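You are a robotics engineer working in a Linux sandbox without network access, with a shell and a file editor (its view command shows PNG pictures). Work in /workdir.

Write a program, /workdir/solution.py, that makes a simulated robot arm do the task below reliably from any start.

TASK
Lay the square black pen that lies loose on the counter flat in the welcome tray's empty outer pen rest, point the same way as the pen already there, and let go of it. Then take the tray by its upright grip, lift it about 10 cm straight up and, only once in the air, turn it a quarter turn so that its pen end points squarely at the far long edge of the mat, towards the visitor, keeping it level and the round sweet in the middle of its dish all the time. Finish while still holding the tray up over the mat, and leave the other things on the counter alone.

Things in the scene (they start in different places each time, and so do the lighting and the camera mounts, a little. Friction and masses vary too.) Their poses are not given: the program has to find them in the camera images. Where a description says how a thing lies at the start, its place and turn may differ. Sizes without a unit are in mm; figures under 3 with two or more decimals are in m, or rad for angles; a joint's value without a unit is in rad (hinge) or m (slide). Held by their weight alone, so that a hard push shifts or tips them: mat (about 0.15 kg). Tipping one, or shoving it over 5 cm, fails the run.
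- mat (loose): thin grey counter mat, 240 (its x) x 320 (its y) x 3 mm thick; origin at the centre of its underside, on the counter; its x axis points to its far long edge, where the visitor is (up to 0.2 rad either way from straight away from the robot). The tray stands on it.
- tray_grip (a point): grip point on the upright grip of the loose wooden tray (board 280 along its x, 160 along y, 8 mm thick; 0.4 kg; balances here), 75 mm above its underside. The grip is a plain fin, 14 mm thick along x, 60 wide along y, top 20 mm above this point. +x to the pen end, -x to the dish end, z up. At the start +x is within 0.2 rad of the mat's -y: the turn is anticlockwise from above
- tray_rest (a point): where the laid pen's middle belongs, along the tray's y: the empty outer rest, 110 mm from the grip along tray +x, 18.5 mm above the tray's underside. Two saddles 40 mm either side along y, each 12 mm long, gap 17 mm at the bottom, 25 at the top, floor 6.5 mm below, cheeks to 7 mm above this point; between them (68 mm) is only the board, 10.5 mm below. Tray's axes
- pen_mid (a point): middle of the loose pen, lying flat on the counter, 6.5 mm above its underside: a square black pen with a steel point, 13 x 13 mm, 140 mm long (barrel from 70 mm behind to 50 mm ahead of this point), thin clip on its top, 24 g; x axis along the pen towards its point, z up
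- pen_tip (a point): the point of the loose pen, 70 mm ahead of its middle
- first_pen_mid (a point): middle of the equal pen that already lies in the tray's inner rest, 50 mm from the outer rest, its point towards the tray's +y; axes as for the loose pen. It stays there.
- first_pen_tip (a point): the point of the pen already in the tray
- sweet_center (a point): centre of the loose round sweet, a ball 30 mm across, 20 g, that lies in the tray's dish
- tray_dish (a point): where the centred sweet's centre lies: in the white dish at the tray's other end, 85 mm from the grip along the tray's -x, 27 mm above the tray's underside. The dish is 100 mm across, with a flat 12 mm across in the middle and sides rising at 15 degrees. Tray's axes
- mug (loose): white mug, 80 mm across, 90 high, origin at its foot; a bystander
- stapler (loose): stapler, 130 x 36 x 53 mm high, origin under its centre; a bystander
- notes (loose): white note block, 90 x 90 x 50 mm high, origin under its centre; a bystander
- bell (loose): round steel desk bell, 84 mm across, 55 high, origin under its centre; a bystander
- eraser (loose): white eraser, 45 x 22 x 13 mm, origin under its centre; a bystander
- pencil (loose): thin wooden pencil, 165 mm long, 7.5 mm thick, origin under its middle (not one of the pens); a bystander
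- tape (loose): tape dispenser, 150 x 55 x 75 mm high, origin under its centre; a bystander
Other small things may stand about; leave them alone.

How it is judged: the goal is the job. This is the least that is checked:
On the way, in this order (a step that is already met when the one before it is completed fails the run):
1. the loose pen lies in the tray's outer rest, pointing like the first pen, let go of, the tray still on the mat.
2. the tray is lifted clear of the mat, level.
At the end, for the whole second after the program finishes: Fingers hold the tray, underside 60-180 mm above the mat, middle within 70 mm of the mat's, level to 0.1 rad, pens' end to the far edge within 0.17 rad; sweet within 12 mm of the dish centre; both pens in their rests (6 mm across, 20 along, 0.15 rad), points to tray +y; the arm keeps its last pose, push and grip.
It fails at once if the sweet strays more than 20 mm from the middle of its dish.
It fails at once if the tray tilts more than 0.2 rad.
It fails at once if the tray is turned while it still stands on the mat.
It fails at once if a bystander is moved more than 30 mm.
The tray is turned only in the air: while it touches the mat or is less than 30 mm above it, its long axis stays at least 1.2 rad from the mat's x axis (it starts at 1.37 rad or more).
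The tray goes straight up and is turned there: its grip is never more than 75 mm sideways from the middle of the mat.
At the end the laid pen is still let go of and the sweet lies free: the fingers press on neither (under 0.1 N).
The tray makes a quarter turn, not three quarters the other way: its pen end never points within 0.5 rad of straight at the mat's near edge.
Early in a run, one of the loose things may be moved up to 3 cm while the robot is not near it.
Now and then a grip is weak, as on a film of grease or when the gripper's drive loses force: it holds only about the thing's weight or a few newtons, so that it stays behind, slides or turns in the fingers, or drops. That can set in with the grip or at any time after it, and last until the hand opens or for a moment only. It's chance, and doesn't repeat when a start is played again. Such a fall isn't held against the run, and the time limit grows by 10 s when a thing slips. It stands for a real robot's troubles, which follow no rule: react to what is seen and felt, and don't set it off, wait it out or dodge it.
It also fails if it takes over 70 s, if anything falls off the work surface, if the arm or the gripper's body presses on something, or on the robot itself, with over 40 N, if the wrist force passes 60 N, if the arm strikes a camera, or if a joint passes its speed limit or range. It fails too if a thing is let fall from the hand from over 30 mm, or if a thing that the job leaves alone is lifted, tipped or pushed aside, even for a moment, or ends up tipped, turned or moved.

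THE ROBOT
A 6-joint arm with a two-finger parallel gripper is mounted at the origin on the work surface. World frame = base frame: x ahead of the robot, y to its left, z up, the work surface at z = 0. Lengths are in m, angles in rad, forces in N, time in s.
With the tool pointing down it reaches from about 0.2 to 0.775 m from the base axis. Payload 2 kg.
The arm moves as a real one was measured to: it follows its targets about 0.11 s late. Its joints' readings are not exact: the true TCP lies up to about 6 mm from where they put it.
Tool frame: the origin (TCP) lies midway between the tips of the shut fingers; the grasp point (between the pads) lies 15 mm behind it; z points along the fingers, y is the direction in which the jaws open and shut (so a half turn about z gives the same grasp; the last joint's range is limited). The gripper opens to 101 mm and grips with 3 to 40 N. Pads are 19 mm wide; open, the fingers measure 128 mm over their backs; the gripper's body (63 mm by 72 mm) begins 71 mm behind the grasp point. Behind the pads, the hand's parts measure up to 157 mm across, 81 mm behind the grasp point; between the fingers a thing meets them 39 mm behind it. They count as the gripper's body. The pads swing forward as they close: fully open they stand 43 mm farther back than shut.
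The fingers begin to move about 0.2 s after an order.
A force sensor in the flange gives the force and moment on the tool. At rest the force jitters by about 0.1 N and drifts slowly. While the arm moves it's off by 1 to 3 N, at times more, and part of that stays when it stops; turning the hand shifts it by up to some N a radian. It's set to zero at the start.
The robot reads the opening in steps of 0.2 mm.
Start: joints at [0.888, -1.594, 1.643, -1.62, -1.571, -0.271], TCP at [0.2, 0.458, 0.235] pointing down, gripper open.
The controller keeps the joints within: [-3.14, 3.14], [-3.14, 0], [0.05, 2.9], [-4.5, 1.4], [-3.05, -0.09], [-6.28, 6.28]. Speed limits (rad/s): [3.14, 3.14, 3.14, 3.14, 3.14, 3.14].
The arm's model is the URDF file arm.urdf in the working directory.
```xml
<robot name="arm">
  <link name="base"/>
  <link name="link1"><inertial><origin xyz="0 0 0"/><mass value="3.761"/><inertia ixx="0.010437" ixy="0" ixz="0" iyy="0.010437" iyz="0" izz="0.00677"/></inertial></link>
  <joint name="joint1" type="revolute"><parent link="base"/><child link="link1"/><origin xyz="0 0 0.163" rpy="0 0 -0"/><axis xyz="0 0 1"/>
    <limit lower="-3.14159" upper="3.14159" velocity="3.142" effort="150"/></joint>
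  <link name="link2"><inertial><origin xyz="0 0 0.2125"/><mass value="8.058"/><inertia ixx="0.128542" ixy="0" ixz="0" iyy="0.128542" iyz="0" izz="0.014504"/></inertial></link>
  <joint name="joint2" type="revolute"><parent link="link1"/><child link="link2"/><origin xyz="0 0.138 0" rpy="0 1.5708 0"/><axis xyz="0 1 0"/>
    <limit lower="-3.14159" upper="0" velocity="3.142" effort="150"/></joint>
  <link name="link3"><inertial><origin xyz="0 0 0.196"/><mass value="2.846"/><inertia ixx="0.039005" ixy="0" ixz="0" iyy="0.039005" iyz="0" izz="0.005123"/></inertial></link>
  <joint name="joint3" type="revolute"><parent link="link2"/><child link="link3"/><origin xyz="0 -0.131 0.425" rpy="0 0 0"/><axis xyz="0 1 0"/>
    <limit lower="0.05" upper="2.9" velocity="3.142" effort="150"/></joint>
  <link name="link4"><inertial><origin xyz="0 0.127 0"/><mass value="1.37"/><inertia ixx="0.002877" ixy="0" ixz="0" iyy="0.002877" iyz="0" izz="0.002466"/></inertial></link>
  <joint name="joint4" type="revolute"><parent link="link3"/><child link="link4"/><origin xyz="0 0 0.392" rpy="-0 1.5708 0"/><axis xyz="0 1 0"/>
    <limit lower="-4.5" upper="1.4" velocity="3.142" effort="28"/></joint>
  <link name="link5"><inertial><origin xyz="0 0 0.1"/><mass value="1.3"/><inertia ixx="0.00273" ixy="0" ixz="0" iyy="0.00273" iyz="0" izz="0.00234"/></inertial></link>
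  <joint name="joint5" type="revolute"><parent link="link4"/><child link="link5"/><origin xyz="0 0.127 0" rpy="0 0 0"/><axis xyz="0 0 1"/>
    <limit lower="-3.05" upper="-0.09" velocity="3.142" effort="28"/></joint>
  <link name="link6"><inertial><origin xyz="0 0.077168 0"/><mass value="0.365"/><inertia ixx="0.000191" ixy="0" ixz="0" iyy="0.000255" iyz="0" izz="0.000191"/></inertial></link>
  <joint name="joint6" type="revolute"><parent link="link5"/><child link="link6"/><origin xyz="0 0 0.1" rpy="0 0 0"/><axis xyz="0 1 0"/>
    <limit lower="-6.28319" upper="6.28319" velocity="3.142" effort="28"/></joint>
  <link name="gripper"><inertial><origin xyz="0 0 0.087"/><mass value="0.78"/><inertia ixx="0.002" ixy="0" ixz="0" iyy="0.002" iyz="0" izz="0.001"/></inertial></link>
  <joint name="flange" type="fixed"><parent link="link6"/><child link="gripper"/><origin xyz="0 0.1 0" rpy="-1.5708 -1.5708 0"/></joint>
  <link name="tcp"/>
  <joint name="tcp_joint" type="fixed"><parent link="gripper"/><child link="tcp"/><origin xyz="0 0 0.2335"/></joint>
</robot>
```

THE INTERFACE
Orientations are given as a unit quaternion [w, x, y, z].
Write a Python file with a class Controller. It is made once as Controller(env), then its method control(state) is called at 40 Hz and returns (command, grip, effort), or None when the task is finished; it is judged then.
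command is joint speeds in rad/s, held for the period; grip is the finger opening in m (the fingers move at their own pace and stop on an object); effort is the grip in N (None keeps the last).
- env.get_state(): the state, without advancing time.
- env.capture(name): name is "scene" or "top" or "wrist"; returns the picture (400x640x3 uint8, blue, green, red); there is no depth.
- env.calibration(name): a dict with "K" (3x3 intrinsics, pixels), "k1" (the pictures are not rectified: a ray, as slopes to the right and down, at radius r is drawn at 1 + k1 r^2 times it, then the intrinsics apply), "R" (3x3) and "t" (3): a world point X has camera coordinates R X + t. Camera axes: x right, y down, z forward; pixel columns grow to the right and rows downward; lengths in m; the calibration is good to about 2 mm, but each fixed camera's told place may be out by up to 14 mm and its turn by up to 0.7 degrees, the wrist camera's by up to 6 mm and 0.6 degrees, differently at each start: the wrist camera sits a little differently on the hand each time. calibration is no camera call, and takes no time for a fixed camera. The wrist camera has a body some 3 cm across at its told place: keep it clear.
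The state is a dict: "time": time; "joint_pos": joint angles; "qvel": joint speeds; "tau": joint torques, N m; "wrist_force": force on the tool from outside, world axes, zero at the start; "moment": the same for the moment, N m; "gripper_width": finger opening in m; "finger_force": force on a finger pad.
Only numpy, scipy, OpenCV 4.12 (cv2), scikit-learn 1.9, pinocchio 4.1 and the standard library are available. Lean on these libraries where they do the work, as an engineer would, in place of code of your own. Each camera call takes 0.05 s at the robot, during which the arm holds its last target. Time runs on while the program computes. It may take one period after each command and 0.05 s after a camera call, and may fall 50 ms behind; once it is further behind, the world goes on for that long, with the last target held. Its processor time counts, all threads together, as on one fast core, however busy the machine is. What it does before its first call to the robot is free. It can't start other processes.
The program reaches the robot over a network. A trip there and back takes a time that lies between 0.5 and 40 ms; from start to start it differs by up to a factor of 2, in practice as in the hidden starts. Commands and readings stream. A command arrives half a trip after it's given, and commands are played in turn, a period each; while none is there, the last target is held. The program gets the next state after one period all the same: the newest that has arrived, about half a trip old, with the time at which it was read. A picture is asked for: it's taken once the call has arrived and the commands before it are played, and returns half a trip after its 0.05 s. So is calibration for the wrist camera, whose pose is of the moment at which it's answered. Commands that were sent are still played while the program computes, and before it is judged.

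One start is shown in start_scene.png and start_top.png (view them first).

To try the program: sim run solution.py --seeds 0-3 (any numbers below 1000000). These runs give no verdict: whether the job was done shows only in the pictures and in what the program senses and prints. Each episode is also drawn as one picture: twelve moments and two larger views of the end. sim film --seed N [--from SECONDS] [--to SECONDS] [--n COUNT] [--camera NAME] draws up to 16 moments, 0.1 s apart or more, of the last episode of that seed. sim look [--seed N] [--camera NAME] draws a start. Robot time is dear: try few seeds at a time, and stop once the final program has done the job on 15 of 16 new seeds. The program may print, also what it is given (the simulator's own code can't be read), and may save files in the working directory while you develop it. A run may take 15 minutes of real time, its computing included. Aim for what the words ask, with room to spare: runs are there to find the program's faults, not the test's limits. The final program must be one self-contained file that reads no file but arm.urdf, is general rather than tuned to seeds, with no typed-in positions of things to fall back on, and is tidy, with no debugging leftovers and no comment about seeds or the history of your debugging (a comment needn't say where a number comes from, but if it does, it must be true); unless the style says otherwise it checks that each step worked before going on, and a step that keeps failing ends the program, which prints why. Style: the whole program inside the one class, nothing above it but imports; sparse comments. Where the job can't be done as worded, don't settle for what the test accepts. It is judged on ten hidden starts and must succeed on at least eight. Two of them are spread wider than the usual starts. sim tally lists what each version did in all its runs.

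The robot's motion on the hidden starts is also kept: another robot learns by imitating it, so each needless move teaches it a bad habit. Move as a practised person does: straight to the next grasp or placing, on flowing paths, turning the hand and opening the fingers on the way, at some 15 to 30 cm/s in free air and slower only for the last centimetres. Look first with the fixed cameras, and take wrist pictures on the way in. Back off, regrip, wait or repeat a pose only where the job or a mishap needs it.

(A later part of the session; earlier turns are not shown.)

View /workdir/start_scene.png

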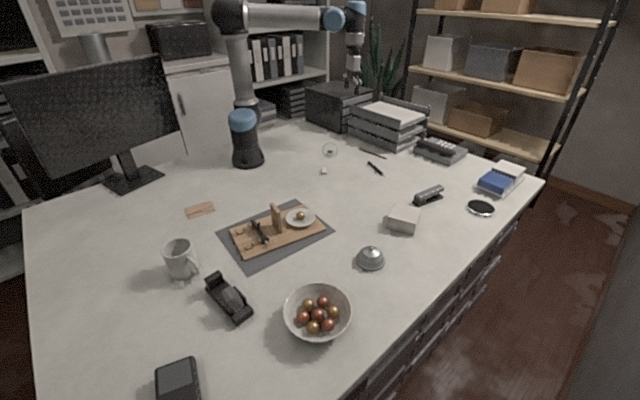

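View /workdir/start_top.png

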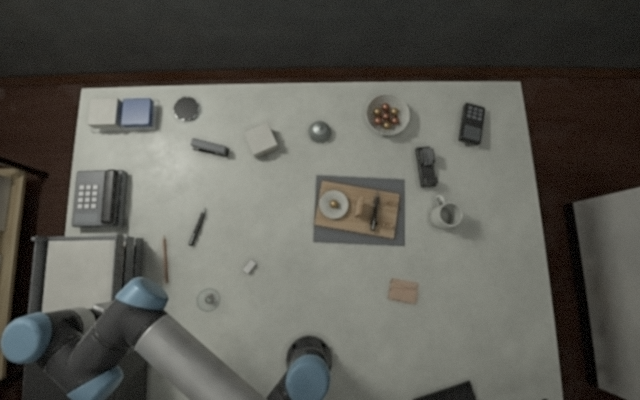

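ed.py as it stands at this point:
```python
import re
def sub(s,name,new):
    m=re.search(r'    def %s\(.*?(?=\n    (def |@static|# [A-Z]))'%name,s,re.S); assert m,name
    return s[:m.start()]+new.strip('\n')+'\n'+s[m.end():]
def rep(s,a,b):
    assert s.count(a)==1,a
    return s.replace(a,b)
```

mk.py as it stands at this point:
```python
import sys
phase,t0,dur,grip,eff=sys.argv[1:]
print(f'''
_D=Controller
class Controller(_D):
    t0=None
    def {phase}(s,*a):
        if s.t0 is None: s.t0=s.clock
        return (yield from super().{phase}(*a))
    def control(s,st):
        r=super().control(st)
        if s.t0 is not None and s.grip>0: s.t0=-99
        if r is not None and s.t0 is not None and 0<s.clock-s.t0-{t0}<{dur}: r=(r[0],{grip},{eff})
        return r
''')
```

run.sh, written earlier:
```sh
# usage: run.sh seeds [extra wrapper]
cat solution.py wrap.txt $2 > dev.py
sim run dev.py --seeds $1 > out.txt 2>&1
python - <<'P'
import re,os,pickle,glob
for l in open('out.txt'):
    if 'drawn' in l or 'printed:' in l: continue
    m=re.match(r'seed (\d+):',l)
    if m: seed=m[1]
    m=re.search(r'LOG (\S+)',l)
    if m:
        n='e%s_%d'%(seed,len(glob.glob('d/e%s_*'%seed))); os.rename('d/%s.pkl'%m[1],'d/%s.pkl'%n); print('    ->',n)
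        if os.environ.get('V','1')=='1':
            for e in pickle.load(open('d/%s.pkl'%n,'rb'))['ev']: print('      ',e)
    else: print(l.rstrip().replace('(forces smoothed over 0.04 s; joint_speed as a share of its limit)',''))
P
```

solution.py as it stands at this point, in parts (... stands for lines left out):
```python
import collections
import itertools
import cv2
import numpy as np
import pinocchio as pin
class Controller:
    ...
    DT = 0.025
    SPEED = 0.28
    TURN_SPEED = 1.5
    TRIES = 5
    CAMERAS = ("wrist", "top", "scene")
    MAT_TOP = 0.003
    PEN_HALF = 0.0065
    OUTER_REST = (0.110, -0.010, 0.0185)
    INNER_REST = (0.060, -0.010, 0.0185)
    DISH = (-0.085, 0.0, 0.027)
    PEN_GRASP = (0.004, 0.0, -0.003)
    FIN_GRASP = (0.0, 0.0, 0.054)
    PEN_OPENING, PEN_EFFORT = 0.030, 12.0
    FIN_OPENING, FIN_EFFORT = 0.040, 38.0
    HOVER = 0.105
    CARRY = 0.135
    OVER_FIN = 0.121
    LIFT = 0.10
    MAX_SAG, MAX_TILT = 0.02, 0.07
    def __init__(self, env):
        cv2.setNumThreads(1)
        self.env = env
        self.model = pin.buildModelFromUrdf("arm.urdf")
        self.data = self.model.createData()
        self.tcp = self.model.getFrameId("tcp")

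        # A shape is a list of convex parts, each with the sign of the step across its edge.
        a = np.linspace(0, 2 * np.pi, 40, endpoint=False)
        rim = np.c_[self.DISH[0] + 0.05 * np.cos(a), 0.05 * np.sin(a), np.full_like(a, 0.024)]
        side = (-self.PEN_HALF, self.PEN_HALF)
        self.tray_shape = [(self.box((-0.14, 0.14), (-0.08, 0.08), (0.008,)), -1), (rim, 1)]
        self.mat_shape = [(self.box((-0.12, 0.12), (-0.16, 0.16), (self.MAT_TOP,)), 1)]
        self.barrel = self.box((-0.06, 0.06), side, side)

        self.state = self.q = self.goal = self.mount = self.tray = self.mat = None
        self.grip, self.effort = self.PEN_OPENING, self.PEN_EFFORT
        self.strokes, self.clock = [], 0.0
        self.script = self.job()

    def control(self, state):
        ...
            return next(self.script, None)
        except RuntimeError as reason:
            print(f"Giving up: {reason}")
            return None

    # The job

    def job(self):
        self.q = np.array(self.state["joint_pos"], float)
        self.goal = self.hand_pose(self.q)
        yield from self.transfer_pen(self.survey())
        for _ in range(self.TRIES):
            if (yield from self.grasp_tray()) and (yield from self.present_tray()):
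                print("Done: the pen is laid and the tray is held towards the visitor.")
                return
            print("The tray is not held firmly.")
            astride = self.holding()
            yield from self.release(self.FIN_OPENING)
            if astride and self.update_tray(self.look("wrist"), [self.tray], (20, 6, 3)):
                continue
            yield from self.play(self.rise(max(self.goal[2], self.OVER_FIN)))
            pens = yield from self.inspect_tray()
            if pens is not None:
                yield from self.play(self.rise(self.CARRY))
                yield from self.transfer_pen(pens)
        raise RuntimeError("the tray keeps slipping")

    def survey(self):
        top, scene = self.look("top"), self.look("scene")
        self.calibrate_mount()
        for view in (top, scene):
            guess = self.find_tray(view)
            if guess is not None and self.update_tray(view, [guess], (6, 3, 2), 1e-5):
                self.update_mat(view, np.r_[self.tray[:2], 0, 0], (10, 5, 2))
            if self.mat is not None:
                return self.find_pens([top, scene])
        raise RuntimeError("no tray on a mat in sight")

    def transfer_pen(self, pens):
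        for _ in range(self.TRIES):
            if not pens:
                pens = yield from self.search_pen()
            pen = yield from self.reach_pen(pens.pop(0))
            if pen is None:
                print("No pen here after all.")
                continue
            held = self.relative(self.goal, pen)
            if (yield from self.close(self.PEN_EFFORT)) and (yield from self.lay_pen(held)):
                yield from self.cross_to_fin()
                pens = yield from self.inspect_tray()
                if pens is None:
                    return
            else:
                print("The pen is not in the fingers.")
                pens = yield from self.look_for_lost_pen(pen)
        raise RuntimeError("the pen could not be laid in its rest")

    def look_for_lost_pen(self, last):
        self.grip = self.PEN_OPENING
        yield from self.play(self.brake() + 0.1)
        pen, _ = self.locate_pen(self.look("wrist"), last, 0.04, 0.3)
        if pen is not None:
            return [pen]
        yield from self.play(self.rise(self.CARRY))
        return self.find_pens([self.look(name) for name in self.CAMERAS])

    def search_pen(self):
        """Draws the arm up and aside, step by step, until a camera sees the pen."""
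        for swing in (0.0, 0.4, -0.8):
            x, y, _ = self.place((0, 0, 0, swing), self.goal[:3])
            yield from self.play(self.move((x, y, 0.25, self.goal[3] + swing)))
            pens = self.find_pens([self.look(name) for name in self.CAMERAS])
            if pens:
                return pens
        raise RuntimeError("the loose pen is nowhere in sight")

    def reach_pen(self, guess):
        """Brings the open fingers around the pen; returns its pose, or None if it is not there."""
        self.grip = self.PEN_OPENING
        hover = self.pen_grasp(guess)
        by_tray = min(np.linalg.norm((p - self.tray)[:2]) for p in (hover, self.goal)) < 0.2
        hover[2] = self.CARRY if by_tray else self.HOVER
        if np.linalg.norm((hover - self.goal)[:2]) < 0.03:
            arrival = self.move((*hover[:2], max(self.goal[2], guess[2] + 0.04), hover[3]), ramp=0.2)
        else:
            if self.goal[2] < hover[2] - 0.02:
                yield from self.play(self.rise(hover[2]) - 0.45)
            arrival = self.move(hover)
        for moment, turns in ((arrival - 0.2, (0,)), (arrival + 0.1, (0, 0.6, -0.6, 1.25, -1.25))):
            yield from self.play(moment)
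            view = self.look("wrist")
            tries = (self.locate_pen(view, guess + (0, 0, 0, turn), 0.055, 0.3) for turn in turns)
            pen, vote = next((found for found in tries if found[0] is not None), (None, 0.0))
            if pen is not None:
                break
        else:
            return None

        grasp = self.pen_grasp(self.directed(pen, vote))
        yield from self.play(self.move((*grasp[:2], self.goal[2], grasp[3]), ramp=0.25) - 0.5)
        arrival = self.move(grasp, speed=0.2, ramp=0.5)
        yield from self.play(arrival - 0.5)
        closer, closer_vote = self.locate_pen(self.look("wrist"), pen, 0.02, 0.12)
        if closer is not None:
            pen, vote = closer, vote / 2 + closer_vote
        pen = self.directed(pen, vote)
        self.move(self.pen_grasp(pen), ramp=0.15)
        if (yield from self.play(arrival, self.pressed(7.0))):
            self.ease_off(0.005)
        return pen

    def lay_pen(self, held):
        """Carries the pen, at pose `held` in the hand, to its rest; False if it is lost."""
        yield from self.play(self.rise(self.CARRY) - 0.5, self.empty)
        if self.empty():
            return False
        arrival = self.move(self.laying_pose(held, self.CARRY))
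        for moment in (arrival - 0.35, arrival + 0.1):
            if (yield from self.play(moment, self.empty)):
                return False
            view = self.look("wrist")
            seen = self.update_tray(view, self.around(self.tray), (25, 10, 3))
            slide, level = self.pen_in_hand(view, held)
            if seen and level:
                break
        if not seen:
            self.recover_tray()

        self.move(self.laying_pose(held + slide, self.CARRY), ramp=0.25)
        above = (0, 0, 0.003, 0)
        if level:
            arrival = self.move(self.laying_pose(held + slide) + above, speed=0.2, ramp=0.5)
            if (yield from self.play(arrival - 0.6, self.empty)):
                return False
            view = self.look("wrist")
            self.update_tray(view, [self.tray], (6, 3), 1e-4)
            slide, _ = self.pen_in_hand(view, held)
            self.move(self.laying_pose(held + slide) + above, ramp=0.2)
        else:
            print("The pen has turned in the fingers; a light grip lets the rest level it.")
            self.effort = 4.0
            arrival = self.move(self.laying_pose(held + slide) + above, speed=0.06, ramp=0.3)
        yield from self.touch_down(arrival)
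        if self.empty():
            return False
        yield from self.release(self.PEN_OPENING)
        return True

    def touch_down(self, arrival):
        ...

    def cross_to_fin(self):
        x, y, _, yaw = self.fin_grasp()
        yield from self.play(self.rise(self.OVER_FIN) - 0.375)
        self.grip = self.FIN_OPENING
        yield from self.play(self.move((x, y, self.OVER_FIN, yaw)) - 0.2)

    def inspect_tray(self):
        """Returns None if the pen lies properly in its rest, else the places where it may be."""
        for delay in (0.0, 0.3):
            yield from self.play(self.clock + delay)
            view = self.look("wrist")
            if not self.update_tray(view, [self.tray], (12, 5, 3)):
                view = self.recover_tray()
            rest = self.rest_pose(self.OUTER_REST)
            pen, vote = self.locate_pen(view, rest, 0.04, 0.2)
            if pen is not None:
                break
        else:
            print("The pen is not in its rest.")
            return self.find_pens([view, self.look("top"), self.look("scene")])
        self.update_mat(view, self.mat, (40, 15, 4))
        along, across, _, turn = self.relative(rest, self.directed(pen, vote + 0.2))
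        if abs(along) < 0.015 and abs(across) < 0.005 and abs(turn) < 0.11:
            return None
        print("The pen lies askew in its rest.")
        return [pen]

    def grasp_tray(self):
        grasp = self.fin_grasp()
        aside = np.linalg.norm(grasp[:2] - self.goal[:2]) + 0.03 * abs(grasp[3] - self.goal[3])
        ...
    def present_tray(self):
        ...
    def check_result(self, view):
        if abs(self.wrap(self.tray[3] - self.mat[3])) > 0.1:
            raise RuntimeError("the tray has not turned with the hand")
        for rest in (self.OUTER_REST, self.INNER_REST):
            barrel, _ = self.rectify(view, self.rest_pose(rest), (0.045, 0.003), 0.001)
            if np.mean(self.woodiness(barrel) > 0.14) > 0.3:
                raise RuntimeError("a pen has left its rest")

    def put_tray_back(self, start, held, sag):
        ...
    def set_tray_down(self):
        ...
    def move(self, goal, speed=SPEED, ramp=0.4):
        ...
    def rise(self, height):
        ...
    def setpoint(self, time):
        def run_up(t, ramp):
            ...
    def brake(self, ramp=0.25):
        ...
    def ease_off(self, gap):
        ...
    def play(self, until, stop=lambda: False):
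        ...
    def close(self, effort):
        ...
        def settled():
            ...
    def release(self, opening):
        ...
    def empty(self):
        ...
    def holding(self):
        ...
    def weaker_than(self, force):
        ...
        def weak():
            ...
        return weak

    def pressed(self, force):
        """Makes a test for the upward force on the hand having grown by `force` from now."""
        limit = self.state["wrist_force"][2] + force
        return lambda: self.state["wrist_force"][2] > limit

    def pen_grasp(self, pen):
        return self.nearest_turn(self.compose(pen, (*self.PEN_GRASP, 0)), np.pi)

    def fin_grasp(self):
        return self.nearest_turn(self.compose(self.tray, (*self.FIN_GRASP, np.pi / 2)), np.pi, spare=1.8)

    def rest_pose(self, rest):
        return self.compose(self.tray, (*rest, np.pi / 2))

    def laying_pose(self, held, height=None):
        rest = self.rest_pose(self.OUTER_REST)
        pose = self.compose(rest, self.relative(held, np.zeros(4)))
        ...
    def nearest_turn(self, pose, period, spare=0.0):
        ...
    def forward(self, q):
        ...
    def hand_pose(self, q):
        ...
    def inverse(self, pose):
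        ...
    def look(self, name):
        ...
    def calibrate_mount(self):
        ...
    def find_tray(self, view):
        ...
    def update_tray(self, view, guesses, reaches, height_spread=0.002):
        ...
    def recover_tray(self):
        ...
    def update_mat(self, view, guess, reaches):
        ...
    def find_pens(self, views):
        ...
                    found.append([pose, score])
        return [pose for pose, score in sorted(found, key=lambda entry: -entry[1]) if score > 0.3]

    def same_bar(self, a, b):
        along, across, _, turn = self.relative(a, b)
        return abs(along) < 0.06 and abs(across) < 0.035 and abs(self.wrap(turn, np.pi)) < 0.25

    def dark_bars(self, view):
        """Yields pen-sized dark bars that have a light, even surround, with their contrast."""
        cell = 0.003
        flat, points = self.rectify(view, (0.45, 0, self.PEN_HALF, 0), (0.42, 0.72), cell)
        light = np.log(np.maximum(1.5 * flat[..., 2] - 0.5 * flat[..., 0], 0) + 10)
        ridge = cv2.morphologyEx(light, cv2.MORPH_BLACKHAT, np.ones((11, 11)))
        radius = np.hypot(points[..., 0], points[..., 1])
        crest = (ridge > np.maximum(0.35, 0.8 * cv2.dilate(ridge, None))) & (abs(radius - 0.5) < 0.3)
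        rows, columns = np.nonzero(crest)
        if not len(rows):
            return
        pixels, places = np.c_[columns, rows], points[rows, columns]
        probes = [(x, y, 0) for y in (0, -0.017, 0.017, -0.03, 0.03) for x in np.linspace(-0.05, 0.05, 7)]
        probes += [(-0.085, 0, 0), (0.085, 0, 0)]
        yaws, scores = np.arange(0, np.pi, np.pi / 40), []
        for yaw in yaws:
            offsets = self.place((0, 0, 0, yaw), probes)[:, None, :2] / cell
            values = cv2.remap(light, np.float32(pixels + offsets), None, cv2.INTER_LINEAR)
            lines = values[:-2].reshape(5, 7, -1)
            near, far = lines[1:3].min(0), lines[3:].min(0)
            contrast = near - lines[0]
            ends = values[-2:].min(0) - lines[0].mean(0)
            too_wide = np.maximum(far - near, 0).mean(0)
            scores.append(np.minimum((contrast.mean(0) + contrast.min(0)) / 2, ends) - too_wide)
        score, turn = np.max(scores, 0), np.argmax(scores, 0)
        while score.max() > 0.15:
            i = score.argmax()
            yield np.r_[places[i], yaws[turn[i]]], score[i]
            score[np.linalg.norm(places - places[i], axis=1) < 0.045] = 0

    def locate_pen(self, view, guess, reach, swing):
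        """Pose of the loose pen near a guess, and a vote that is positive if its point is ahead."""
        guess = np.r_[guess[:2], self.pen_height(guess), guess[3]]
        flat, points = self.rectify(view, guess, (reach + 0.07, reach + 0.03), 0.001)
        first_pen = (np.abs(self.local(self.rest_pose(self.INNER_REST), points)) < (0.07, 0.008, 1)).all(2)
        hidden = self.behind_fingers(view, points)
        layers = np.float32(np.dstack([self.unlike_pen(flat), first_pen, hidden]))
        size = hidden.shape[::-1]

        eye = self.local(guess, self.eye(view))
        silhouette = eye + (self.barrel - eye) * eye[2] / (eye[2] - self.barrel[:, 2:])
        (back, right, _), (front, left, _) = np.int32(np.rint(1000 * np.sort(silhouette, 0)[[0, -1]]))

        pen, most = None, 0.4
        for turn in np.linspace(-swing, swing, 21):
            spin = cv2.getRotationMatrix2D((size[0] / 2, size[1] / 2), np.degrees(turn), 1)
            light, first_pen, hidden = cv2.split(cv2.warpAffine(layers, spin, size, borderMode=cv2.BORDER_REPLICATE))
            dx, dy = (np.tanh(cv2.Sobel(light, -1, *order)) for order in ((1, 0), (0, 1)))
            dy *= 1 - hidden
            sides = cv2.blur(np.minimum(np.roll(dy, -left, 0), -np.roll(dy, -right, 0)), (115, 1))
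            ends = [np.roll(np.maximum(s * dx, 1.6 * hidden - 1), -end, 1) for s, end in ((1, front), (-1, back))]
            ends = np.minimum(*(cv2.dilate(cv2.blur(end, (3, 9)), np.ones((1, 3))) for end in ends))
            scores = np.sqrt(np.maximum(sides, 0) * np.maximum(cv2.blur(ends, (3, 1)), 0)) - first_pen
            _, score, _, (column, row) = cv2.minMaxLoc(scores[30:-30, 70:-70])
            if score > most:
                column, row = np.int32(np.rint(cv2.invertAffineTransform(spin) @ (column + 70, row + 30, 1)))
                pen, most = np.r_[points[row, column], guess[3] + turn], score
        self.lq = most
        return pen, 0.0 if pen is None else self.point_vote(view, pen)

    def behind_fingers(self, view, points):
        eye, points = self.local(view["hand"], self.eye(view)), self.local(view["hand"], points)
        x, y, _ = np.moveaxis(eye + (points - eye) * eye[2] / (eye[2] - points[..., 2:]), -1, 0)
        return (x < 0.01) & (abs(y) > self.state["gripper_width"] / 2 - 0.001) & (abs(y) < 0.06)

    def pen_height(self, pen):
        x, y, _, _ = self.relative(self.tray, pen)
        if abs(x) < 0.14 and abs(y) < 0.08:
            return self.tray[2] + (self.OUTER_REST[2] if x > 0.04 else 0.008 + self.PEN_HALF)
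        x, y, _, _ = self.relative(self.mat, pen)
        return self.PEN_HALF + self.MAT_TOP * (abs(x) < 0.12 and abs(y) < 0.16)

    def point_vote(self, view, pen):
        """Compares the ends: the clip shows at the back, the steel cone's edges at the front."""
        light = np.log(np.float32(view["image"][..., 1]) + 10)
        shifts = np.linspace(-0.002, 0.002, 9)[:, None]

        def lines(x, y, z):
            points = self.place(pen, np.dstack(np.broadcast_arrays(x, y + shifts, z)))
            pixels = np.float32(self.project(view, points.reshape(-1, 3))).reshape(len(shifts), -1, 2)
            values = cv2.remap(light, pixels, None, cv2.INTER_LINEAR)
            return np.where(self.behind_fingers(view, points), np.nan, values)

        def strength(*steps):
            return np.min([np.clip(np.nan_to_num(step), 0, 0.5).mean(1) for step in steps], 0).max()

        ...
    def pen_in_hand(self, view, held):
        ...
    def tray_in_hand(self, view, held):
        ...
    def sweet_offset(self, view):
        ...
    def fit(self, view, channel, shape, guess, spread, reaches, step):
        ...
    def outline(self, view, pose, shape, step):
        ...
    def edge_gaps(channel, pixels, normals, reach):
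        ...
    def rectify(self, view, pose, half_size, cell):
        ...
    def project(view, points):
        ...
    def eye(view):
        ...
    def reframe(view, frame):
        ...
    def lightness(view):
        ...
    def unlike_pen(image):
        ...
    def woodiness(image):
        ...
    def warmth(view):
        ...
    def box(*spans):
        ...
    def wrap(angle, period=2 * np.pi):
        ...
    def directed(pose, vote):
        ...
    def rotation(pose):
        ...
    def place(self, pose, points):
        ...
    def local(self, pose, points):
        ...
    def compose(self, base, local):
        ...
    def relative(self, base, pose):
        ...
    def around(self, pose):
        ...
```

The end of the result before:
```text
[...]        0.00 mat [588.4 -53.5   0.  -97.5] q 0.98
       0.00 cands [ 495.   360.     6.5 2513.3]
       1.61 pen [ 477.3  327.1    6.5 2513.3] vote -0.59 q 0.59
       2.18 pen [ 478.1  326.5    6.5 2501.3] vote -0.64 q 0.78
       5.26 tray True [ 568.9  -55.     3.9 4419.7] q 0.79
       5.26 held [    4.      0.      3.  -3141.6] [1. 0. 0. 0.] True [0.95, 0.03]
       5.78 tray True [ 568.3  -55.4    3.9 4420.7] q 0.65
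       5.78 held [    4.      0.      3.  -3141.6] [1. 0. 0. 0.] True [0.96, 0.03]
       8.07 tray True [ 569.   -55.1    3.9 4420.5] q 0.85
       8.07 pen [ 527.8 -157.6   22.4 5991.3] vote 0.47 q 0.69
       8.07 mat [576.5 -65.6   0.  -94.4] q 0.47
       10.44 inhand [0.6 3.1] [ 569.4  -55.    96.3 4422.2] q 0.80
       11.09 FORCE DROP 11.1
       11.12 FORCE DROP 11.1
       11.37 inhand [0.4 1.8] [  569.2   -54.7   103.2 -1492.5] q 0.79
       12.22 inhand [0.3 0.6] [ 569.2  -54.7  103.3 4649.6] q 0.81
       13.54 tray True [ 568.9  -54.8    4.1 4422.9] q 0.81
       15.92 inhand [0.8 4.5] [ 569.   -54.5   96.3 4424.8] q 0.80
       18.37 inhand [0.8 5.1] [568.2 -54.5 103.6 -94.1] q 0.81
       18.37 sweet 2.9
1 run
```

```bash
cd /workdir; cp $(ls -t pics/film_*_11.png | head -1) pics/last.png; f=$(sim film --seed 11 --from 4.5 --to 13 --n 16 --camera wrist | grep -o '/workdir[^ ]*png'); cp $f pics/f.png
```

View /workdir/pics/last.png

View /workdir/pics/f.png

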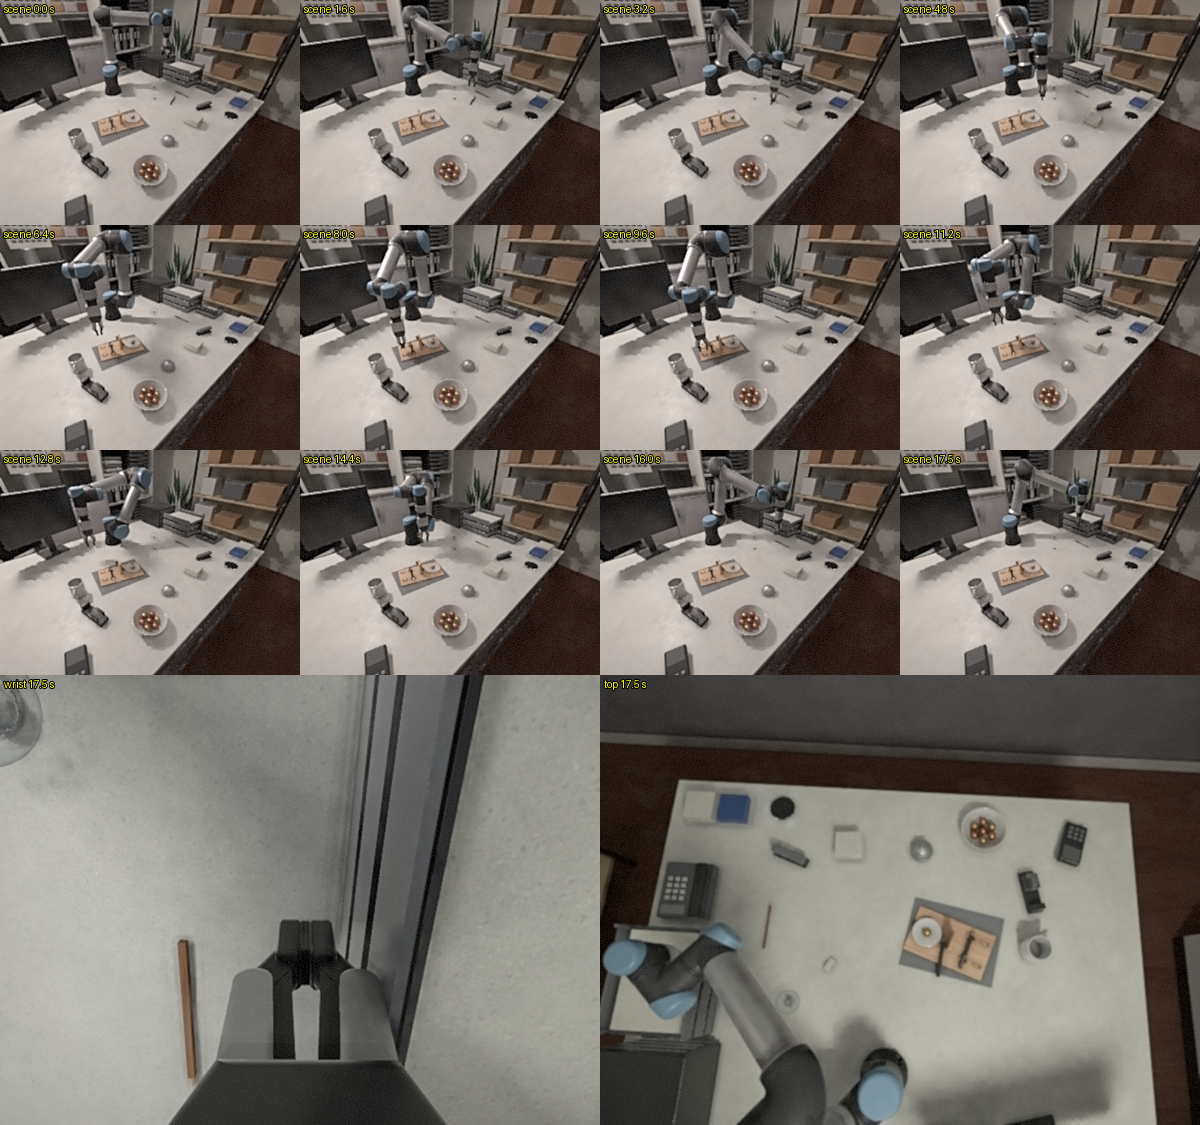

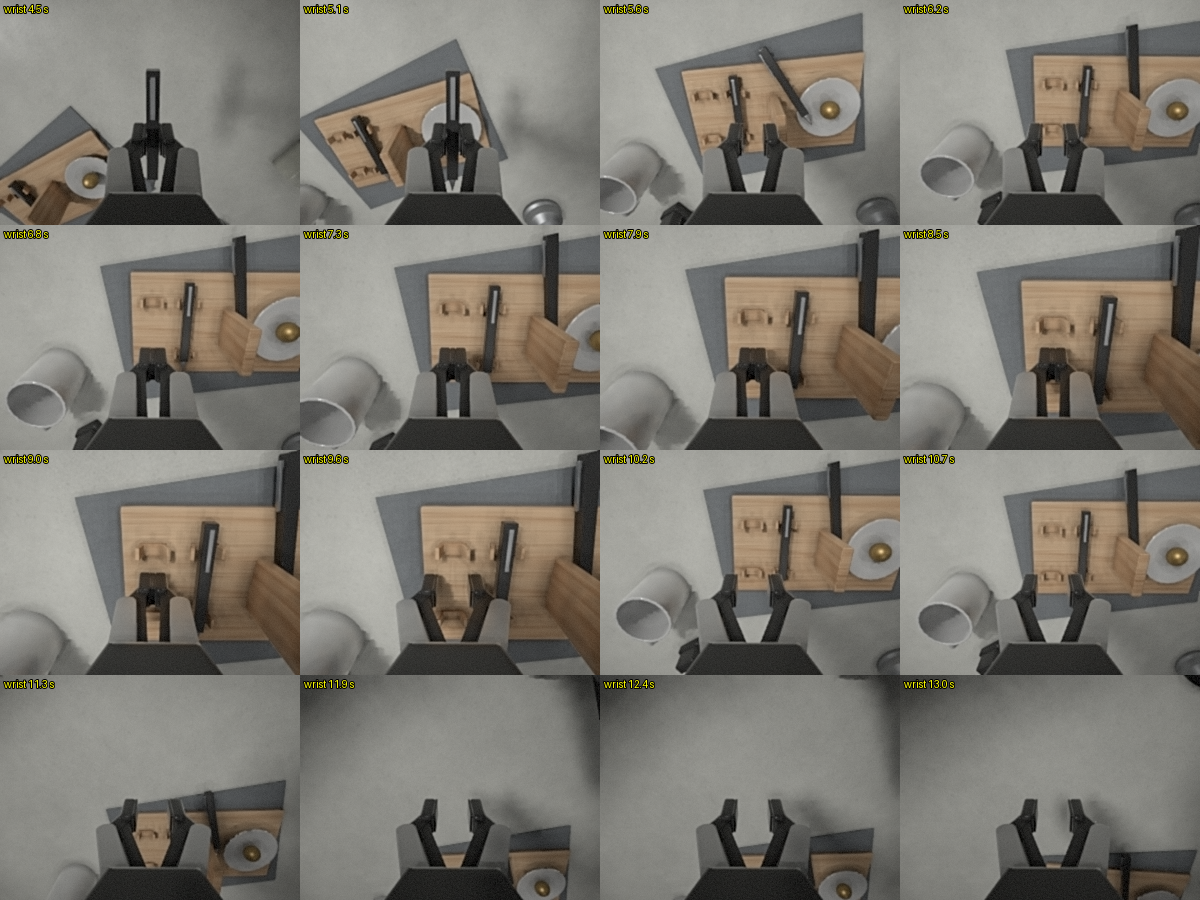

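```bash
cd /workdir; python - <<'E'
from ed import *
s=open('solution.py').read()
s=sub(s,'job','''
    def job(self):
        self.q = np.array(self.state["joint_pos"], float)
        self.goal = self.hand_pose(self.q)
        yield from self.transfer_pen(self.survey())
        for _ in range(self.TRIES):
            if (yield from self.grasp_tray()) and (yield from self.present_tray()):
                print("Done: the pen is laid and the tray is held towards the visitor.")
                return
            print("The tray is not held firmly.")
            astride = self.holding()
            yield from self.release(self.FIN_OPENING)
            if astride and self.update_tray(self.look("wrist"), [self.tray], (20, 6, 3)):
                continue
            yield from self.play(self.rise(max(self.goal[2], self.OVER_FIN)))
            laid, pen = yield from self.inspect_tray()
            if not laid:
                yield from self.transfer_pen(pen)
        raise RuntimeError("the tray keeps slipping")
''')
s=sub(s,'survey','''
    def survey(self):
        self.first_views = {name: self.look(name) for name in ("top", "scene")}
        self.calibrate_mount()
        for view in self.first_views.values():
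            guess = self.find_tray(view)
            if guess is not None and self.update_tray(view, [guess], (6, 3, 2), 1e-5):
                self.update_mat(view, np.r_[self.tray[:2], 0, 0], (12, 8, 4, 2))
            if self.mat is not None:
                return self.find_pen(self.first_views)
        raise RuntimeError("no tray on a mat in sight")
''')
s=sub(s,'transfer_pen','''
    def transfer_pen(self, guess):
        for _ in range(self.TRIES):
            if guess is None:
                guess = yield from self.search_pen()
            pen = yield from self.reach_pen(guess)
            if pen is None:
                print("No pen here after all.")
                self.misses.append(guess)
                guess = None
            elif (yield from self.close(self.PEN_EFFORT)) and (yield from self.lay_pen(pen)):
                yield from self.cross_to_fin()
                laid, guess = yield from self.inspect_tray()
                if laid:
                    return
            else:
                print("The pen is not in the fingers.")
                guess = yield from self.look_back(pen)
        raise RuntimeError("the pen could not be laid in its rest")
''')
s=sub(s,'look_for_lost_pen','''
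    def look_back(self, pen):
        """Stops after losing the pen; returns its pose if it has merely stayed behind."""
        self.lost_at, self.misses = self.hand_pose(self.state["joint_pos"])[:2], []
        self.grip = self.PEN_OPENING
        stopped = self.brake()
        if np.linalg.norm(self.lost_at - pen[:2]) > 0.05:
            return None
        yield from self.play(stopped + 0.2)
        return self.locate_pen(self.look("wrist"), pen, 0.04, 0.3)[0]
''')
s=sub(s,'search_pen','''
    def search_pen(self):
        """Looks from above where the pen was lost, then from either side of that place."""
        if self.goal[2] < self.OVER_FIN:
            yield from self.play(self.rise(self.CARRY) - 0.3)
        spot = self.goal[:2] if self.lost_at is None else self.lost_at
        above = self.compose(np.r_[spot, 0, self.goal[3]], (-0.05, 0, 0, 0))
        inwards = -np.copysign(0.3, spot[1])
        for swing, height in ((0.0, 0.19), (inwards, 0.25), (-inwards, 0.25)):
            yield from self.play(self.move(self.compose((0, 0, height, swing), above)))
            pen = self.find_pen({name: self.look(name) for name in self.CAMERAS})
            if pen is not None:
                return pen
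        raise RuntimeError("the loose pen is nowhere in sight")
''')
s=sub(s,'reach_pen','''
    def reach_pen(self, guess):
        """Brings the open fingers around the pen; returns its pose, or None if it is not there."""
        pen, vote = yield from self.approach_pen(guess)
        if pen is None:
            return None
        # Among the tray's fittings the last stretch is felt for.
        margin = np.array([0, 0, 0.022 * self.by_tray(pen), 0])
        grasp = self.pen_grasp(self.directed(pen, vote))
        yield from self.play(self.move((*grasp[:2], self.goal[2], grasp[3]), ramp=0.25) - 0.5)
        arrival = self.move(grasp + margin, speed=0.2, ramp=0.5)
        yield from self.play(arrival - 0.5)
        pen, closer_vote = self.locate_pen(self.look("wrist"), pen, 0.02, 0.12)
        vote = vote / 2 + closer_vote
        if pen is None or abs(vote) < 0.03:
            self.brake()
            return None
        pen = self.directed(pen, vote)
        self.move(self.pen_grasp(pen) + margin, ramp=0.15)
        touched = yield from self.play(arrival, self.pressed(7.0))
        if margin.any() and not touched:
            arrival = self.move(self.goal - margin, speed=0.02, ramp=0.1)
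            touched = yield from self.play(arrival + 0.1, self.pressed(3.0))
        if touched:
            self.ease_off(0.004)
        return pen

    def approach_pen(self, guess):
        self.grip = self.PEN_OPENING
        hover = self.pen_grasp(guess)
        hover[2] = self.CARRY if self.by_tray(hover) or self.by_tray(self.goal) else self.HOVER
        if np.linalg.norm((hover - self.goal)[:2]) < 0.03:
            arrival = self.move((*hover[:2], np.clip(self.goal[2], 0.06, hover[2]), hover[3]), ramp=0.25)
        else:
            if self.goal[2] < hover[2] - 0.02:
                yield from self.play(self.rise(hover[2]) - 0.35)
            arrival = self.move(hover)
        for moment, turns in ((arrival - 0.2, (0,)), (arrival + 0.1, (0, 0.6, -0.6, 1.25, -1.25))):
            yield from self.play(moment)
            view = self.look("wrist")
            for turn in turns:
                pen, vote = self.locate_pen(view, guess + (0, 0, 0, turn), 0.055, 0.3)
                if pen is not None:
                    return pen, vote
        return None, 0.0
''')
s=rep(s,'''    def lay_pen(self, held):
        """Carries the pen, at pose `held` in the hand, to its rest; False if it is lost."""
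        yield from self.play(self.rise(self.CARRY) - 0.5, self.empty)
        if self.empty():
''','''    def lay_pen(self, pen):
        """Carries the pen just grasped to its rest and lets go; False if it is lost on the way."""
        held = self.relative(self.goal, pen)
        overlap = 0.2 if self.by_tray(pen) else 0.5
        if (yield from self.play(self.rise(self.CARRY) - overlap, self.empty)):
''')
s=sub(s,'inspect_tray','''
    def inspect_tray(self):
        """Returns whether the pen lies properly in its rest, and its pose if it is thereabouts."""
        for delay in (0.0, 0.3):
            yield from self.play(self.clock + delay)
            view = self.look("wrist")
            if not self.update_tray(view, [self.tray], (12, 5, 3)):
                view = self.recover_tray()
            rest = self.rest_pose(self.OUTER_REST)
            pen, vote = self.locate_pen(view, rest, 0.03, 0.2, least=0.33)
            if pen is not None:
                error = self.relative(rest, self.directed(pen, vote + 0.2))
                if (np.abs(error) < (0.015, 0.005, 1, 0.11)).all():
                    self.update_mat(view, self.mat, (40, 15, 4))
                    return True, pen
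        print("The pen does not lie properly in its rest.")
        self.lost_at, self.misses = rest[:2], []
        return False, pen
''')
s=rep(s,"def locate_pen(self, view, guess, reach, swing):","def locate_pen(self, view, guess, reach, swing, least=0.4):")
s=rep(s,"pen, most = None, 0.4","pen, most = None, least")
s=rep(s,'pen, 0.02, 0.12)','pen, 0.02, 0.12, least=0.33)')
s=sub(s,'find_pens','''
    def find_pen(self, views):
        """Rough pose of the likeliest loose pen, if there is any."""
        first = self.rest_pose(self.INNER_REST)
        found = []
        for name, view in views.items():
            # After a drop, only what has changed counts in the fixed cameras.
            before = None if self.lost_at is None else self.first_views.get(name)
            for pose, score in self.dark_bars(view, before):
                if self.lost_at is not None:
                    score *= np.exp(-(np.linalg.norm(pose[:2] - self.lost_at) / 0.28) ** 4)
                elif self.floor(pose[:3]) > 0:
                    continue
                score *= 0.5 ** sum(self.same_bar(miss, pose) for miss in self.misses)
                match = next((entry for entry in found if self.same_bar(entry[0], pose)), None)
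                if match:
                    match[1] += score
                elif not self.same_bar(first, pose, 0.014):
                    found.append([pose, score])
        pose, score = max(found, key=lambda entry: entry[1], default=(None, 0))
        self.fs = sorted((round(float(e[1]), 2) for e in found), reverse=True)
        return pose if score > 0.3 else None
''')
s=sub(s,'same_bar','''
    def same_bar(self, a, b, width=0.035):
        along, across, _, turn = self.relative(a, b)
        return abs(along) < 0.06 and abs(across) < width and abs(self.wrap(turn, np.pi)) < 0.25
''')
s=rep(s,"def dark_bars(self, view):","def dark_bars(self, view, before):")
s=rep(s,'''        flat, points = self.rectify(view, (0.45, 0, self.PEN_HALF, 0), (0.42, 0.72), cell)
        light = np.log(np.maximum(1.5 * flat[..., 2] - 0.5 * flat[..., 0], 0) + 10)
''','''
        def counter(picture):
            flat, cells = self.rectify(picture, (0.45, 0, self.PEN_HALF, 0), (0.42, 0.72), cell)
            return np.log(np.maximum(1.5 * flat[..., 2] - 0.5 * flat[..., 0], 0) + 10), cells

        light, points = counter(view)
        if before is not None:
            light -= counter(before)[0]
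''')
s=rep(s,"        rows, columns = np.nonzero(crest)\n",'''        if "hand" in view:
            x, y = self.sight_line(view, points)
            crest &= (x > 0.01) | (abs(y) > 0.035 - 0.5 * x)
        rows, columns = np.nonzero(crest)
''')
s=sub(s,'behind_fingers','''
    def sight_line(self, view, points):
        """Where the wrist camera's rays to the points pass the fingertips' level, in the hand's axes."""
        eye, points = self.local(view["hand"], self.eye(view)), self.local(view["hand"], points)
        return np.moveaxis(eye + (points - eye) * eye[2] / (eye[2] - points[..., 2:]), -1, 0)[:2]

    def behind_fingers(self, view, points):
        x, y = self.sight_line(view, points)
        return (x < 0.01) & (abs(y) > self.state["gripper_width"] / 2 - 0.001) & (abs(y) < 0.06)
''')
s=sub(s,'pen_height','''
    def pen_height(self, pen):
        back, middle, front = self.floor(self.place(pen, self.box((-0.045, 0, 0.045), (0,), (0,))))
        if middle > self.MAT_TOP and self.local(self.tray, pen[:3])[0] > 0.04:
            return self.tray[2] + self.OUTER_REST[2]
        return max(middle, (back + front) / 2) + self.PEN_HALF

    def floor(self, points):
        """Height of the counter, mat or board under the points."""
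        on_mat = (np.abs(self.local(self.mat, points)) < (0.12, 0.16, 1)).all(-1)
        on_board = (np.abs(self.local(self.tray, points)) < (0.14, 0.08, 1)).all(-1)
        return np.where(on_board, self.tray[2] + 0.008, self.MAT_TOP * on_mat)

    def by_tray(self, pose):
        return (np.abs(self.local(self.tray, pose[:3])) < (0.19, 0.13, 1)).all()
''')
s=sub(s,'pen_grasp','''
    def pen_grasp(self, pen):
        pose = self.compose(pen, (*self.PEN_GRASP, 0))
        fingertips = self.place(pose, self.box((-0.01, 0.01), (-0.028, 0.028), (0,)))
        pose[2] = max(pose[2], self.floor(fingertips).max() + 0.001)
        return self.nearest_turn(pose, np.pi)
''')
s=rep(s,"        self.strokes, self.clock = [], 0.0\n","        self.first_views, self.lost_at, self.misses = {}, None, []\n        self.strokes, self.clock = [], 0.0\n")
s=rep(s,"> 0.14) > 0.3:","> 0.14) > 0.5:")
open('solution.py','w').write(s)
w=open('wrap.txt').read()
w=rep(w,"""    def find_pens(s,*a):
        r=super().find_pens(*a); s.say('cands',*[p*1e3 for p in r]); return r""","""    def find_pen(s,*a):
        r=super().find_pen(*a); s.say('cand',None if r is None else r*1e3,getattr(s,'fs','')); return r""")
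w=rep(w,"def locate_pen(s,*a):\n        r=super().locate_pen(*a)","def locate_pen(s,*a,**k):\n        r=super().locate_pen(*a,**k)")
open('wrap.txt','w').write(w)
E
python mk.py lay_pen 1.95 0.15 0.03 12 > x.txt; bash run.sh 11-11 x.txt | grep -vE 'tray True|mat|inhand'| cut -c1-150
python mk.py lay_pen 1.75 0.15 0.03 12 > x.txt; bash run.sh 14-16 x.txt | grep -vE 'tray True|mat|inhand'| cut -c1-150
```

```text
seed 11: ran (20.5 s, 0.16 s of it while the program computed)
  peaks : {'wrist_N': 12.84, 'joint_speed': 0.47}
    The pen is not in the fingers.
    Done: the pen is laid and the tray is held towards the visitor.
    -> e11_0
       0.00 cand [ 453.   288.     6.5 2042. ] [1.47, 0.65, 0.4, 0.36, 0.26, 0.16]
       1.61 pen [ 475.8  289.5    6.5 1982. ] vote -0.49 q 0.54
       2.19 pen [ 473.   288.3    6.5 1982. ] vote -0.64 q 0.84
       5.32 FORCE DROP 0.0
       5.34 FORCE DROP 0.0
       6.44 cand [ 399.  -168.     6.5    0. ] [0.5, 0.47, 0.27, 0.21]
       7.27 pen [ 370.  -166.    17.5 -150. ] vote 0.09 q 0.66
       7.82 pen [ 369.9 -167.    17.5 -162. ] vote 0.09 q 0.62
       11.22 held [    4.      0.      3.  -3141.6] [-1.  0.  0.  0.] True [0.97, 0.0]
       11.74 held [    4.      0.      3.  -3141.6] [0. 0. 0. 0.] True [0.97, 0.03]
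       14.07 pen [ 382.3 -299.    22.7 5953.1] vote -0.01 q 0.68
       19.15 sweet 2.9
1 run
seed 14: ran (20.12 s, 0.14 s of it while the program computed)
  peaks : {'wrist_N': 14.06, 'joint_speed': 0.58}
    The pen is not in the fingers.
    Done: the pen is laid and the tray is held towards the visitor.
    -> e14_0
       0.00 cand [ 558.   246.     6.5 1335.2] [1.19, 0.65, 0.41, 0.4, 0.26, 0.19, 0.15]
       1.98 pen [ 569.6  229.9    6.5 1335.2] vote -0.49 q 0.47
       2.56 pen [ 568.1  228.1    6.5 1335.2] vote -0.62 q 0.60
       5.48 held [    4.     -0.      3.  -3141.6] [0. 0. 0. 0.] True [0.92, 0.03]
       5.48 FORCE DROP 0.0
       5.56 FORCE DROP 0.0
       7.01 cand [ 552.  -219.     6.5  157.1] [0.68, 0.24, 0.17, 0.11, 0.09, 0.04, 0.01, 0.0]
       7.85 pen [ 541.6 -223.7   21.7  217.1] vote 0.65 q 0.53
       8.40 pen [ 541.6 -223.7   21.7  241.1] vote 0.61 q 0.60
       11.70 held [    4.     -0.      3.  -3141.6] [1. 0. 0. 0.] True [0.92, 0.03]
       12.25 held [    4.     -0.      3.  -3141.6] [1. 0. 0. 0.] True [0.94, 0.03]
       14.25 pen [ 535.1 -229.8   21.1 6469.7] vote 0.38 q 0.46
       18.77 sweet 3.7
seed 15: ran (20.67 s, 0.06 s of it while the program computed)
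  peaks : {'wrist_N': 8.46, 'joint_speed': 0.21}
    The pen is not in the fingers.
    The pen is not in the fingers.
    The pen is not in the fingers.
    The pen is not in the fingers.
    The pen is not in the fingers.
    Giving up: the pen could not be laid in its rest
    -> e15_0
       0.00 cand [492.  396.    6.5 314.2] [0.94, 0.54, 0.52, 0.33, 0.21, 0.15]
       1.52 pen [485.2 381.2   6.5 344.2] vote 0.53 q 0.54
       2.11 pen [484.  381.8   6.5 332.2] vote 0.64 q 0.63
       5.03 FORCE DROP 0.0
       5.06 FORCE DROP 0.0
       5.11 held [-4.  0.  3.  0.] [0. 0. 0. 0.] False [0.47, 0.06]
       6.16 cand [ 591.    36.     6.5 2984.5] [1.36, 0.37, 0.21, 0.18, 0.09, 0.0, 0.0, 0.0, 0.0, 0.0, 0.0, 0.0, 0.0]
       6.97 pen [ 583.9   36.1   19.2 2954.5] vote -0.30 q 0.64
       7.52 pen [ 582.4   33.3   19.2 2954.5] vote -0.38 q 0.54
       8.87 FORCE DROP 1.5
       8.89 FORCE DROP 0.0
       9.79 pen [ 582.4   33.3   19.2 6096.1] vote 0.37 q 0.62
       10.14 pen [ 581.4   33.5   19.2 6096.1] vote 0.41 q 0.70
       10.70 pen [ 582.4   33.3   19.2 6108.1] vote 0.44 q 0.64
       12.05 FORCE DROP 1.4
       12.07 FORCE DROP 0.0
       12.97 pen [ 582.4   33.3   19.2 6108.1] vote 0.36 q 0.65
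       13.32 pen [ 582.4   33.3   19.2 6108.1] vote 0.40 q 0.68
       13.88 pen [ 582.4   33.3   19.2 6108.1] vote 0.42 q 0.64
       15.22 FORCE DROP 1.4
       15.25 FORCE DROP 0.0
       16.15 pen [ 582.4   33.3   19.2 6108.1] vote 0.39 q 0.65
       16.50 pen [ 582.4   33.3   19.2 6108.1] vote 0.38 q 0.68
       17.05 pen [ 582.4   33.3   19.2 6108.1] vote 0.43 q 0.64
       18.40 FORCE DROP 1.4
       18.43 FORCE DROP 0.0
       19.32 pen [ 582.4   33.3   19.2 6108.1] vote 0.37 q 0.66
seed 16: ran (20.3 s, 0.68 s of it while the program computed)
  peaks : {'wrist_N': 2.87, 'joint_speed': 0.44}
    The pen is not in the fingers.
    No pen here after all.
    No pen here after all.
    Giving up: the loose pen is nowhere in sight
    -> e16_0
       0.00 cand [ 489.   360.     6.5 1413.7] [1.94, 0.57, 0.37, 0.18, 0.16]
       1.61 pen [ 496.1  353.8    6.5 1383.7] vote -0.46 q 0.57
       2.18 pen [ 494.2  354.2    6.5 1371.7] vote -0.62 q 0.50
       5.11 FORCE DROP 0.0
       5.13 FORCE DROP 0.0
       6.23 cand [ 228.    72.     6.5 2591.8] [0.37, 0.2, 0.18, 0.18, 0.16, 0.11, 0.02, 0.0, 0.0]
       7.96 pen None vote 0.00 q 0.40
       8.31 pen None vote 0.00 q 0.40
       8.31 pen None vote 0.00 q 0.40
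       8.31 pen None vote 0.00 q 0.40
       8.31 pen None vote 0.00 q 0.40
       8.31 pen None vote 0.00 q 0.40
       10.15 cand None [0.27, 0.2, 0.19, 0.17, 0.0, 0.0]
       11.38 cand None [0.23, 0.18, 0.15, 0.12, 0.0, 0.0, 0.0]
       13.15 cand [ 354.  -147.     6.5 2356.2] [0.36, 0.19, 0.12, 0.0, 0.0]
       14.32 pen None vote 0.00 q 0.40
       14.68 pen None vote 0.00 q 0.40
       14.68 pen None vote 0.00 q 0.40
       14.68 pen None vote 0.00 q 0.40
       14.68 pen None vote 0.00 q 0.40
       14.68 pen None vote 0.00 q 0.40
       15.82 cand None [0.24, 0.15, 0.06, 0.01, 0.0]
       17.06 cand None [0.29, 0.23, 0.16, 0.11, 0.0, 0.0]
       18.78 cand None [0.21, 0.17, 0.13, 0.0]
3 run
```

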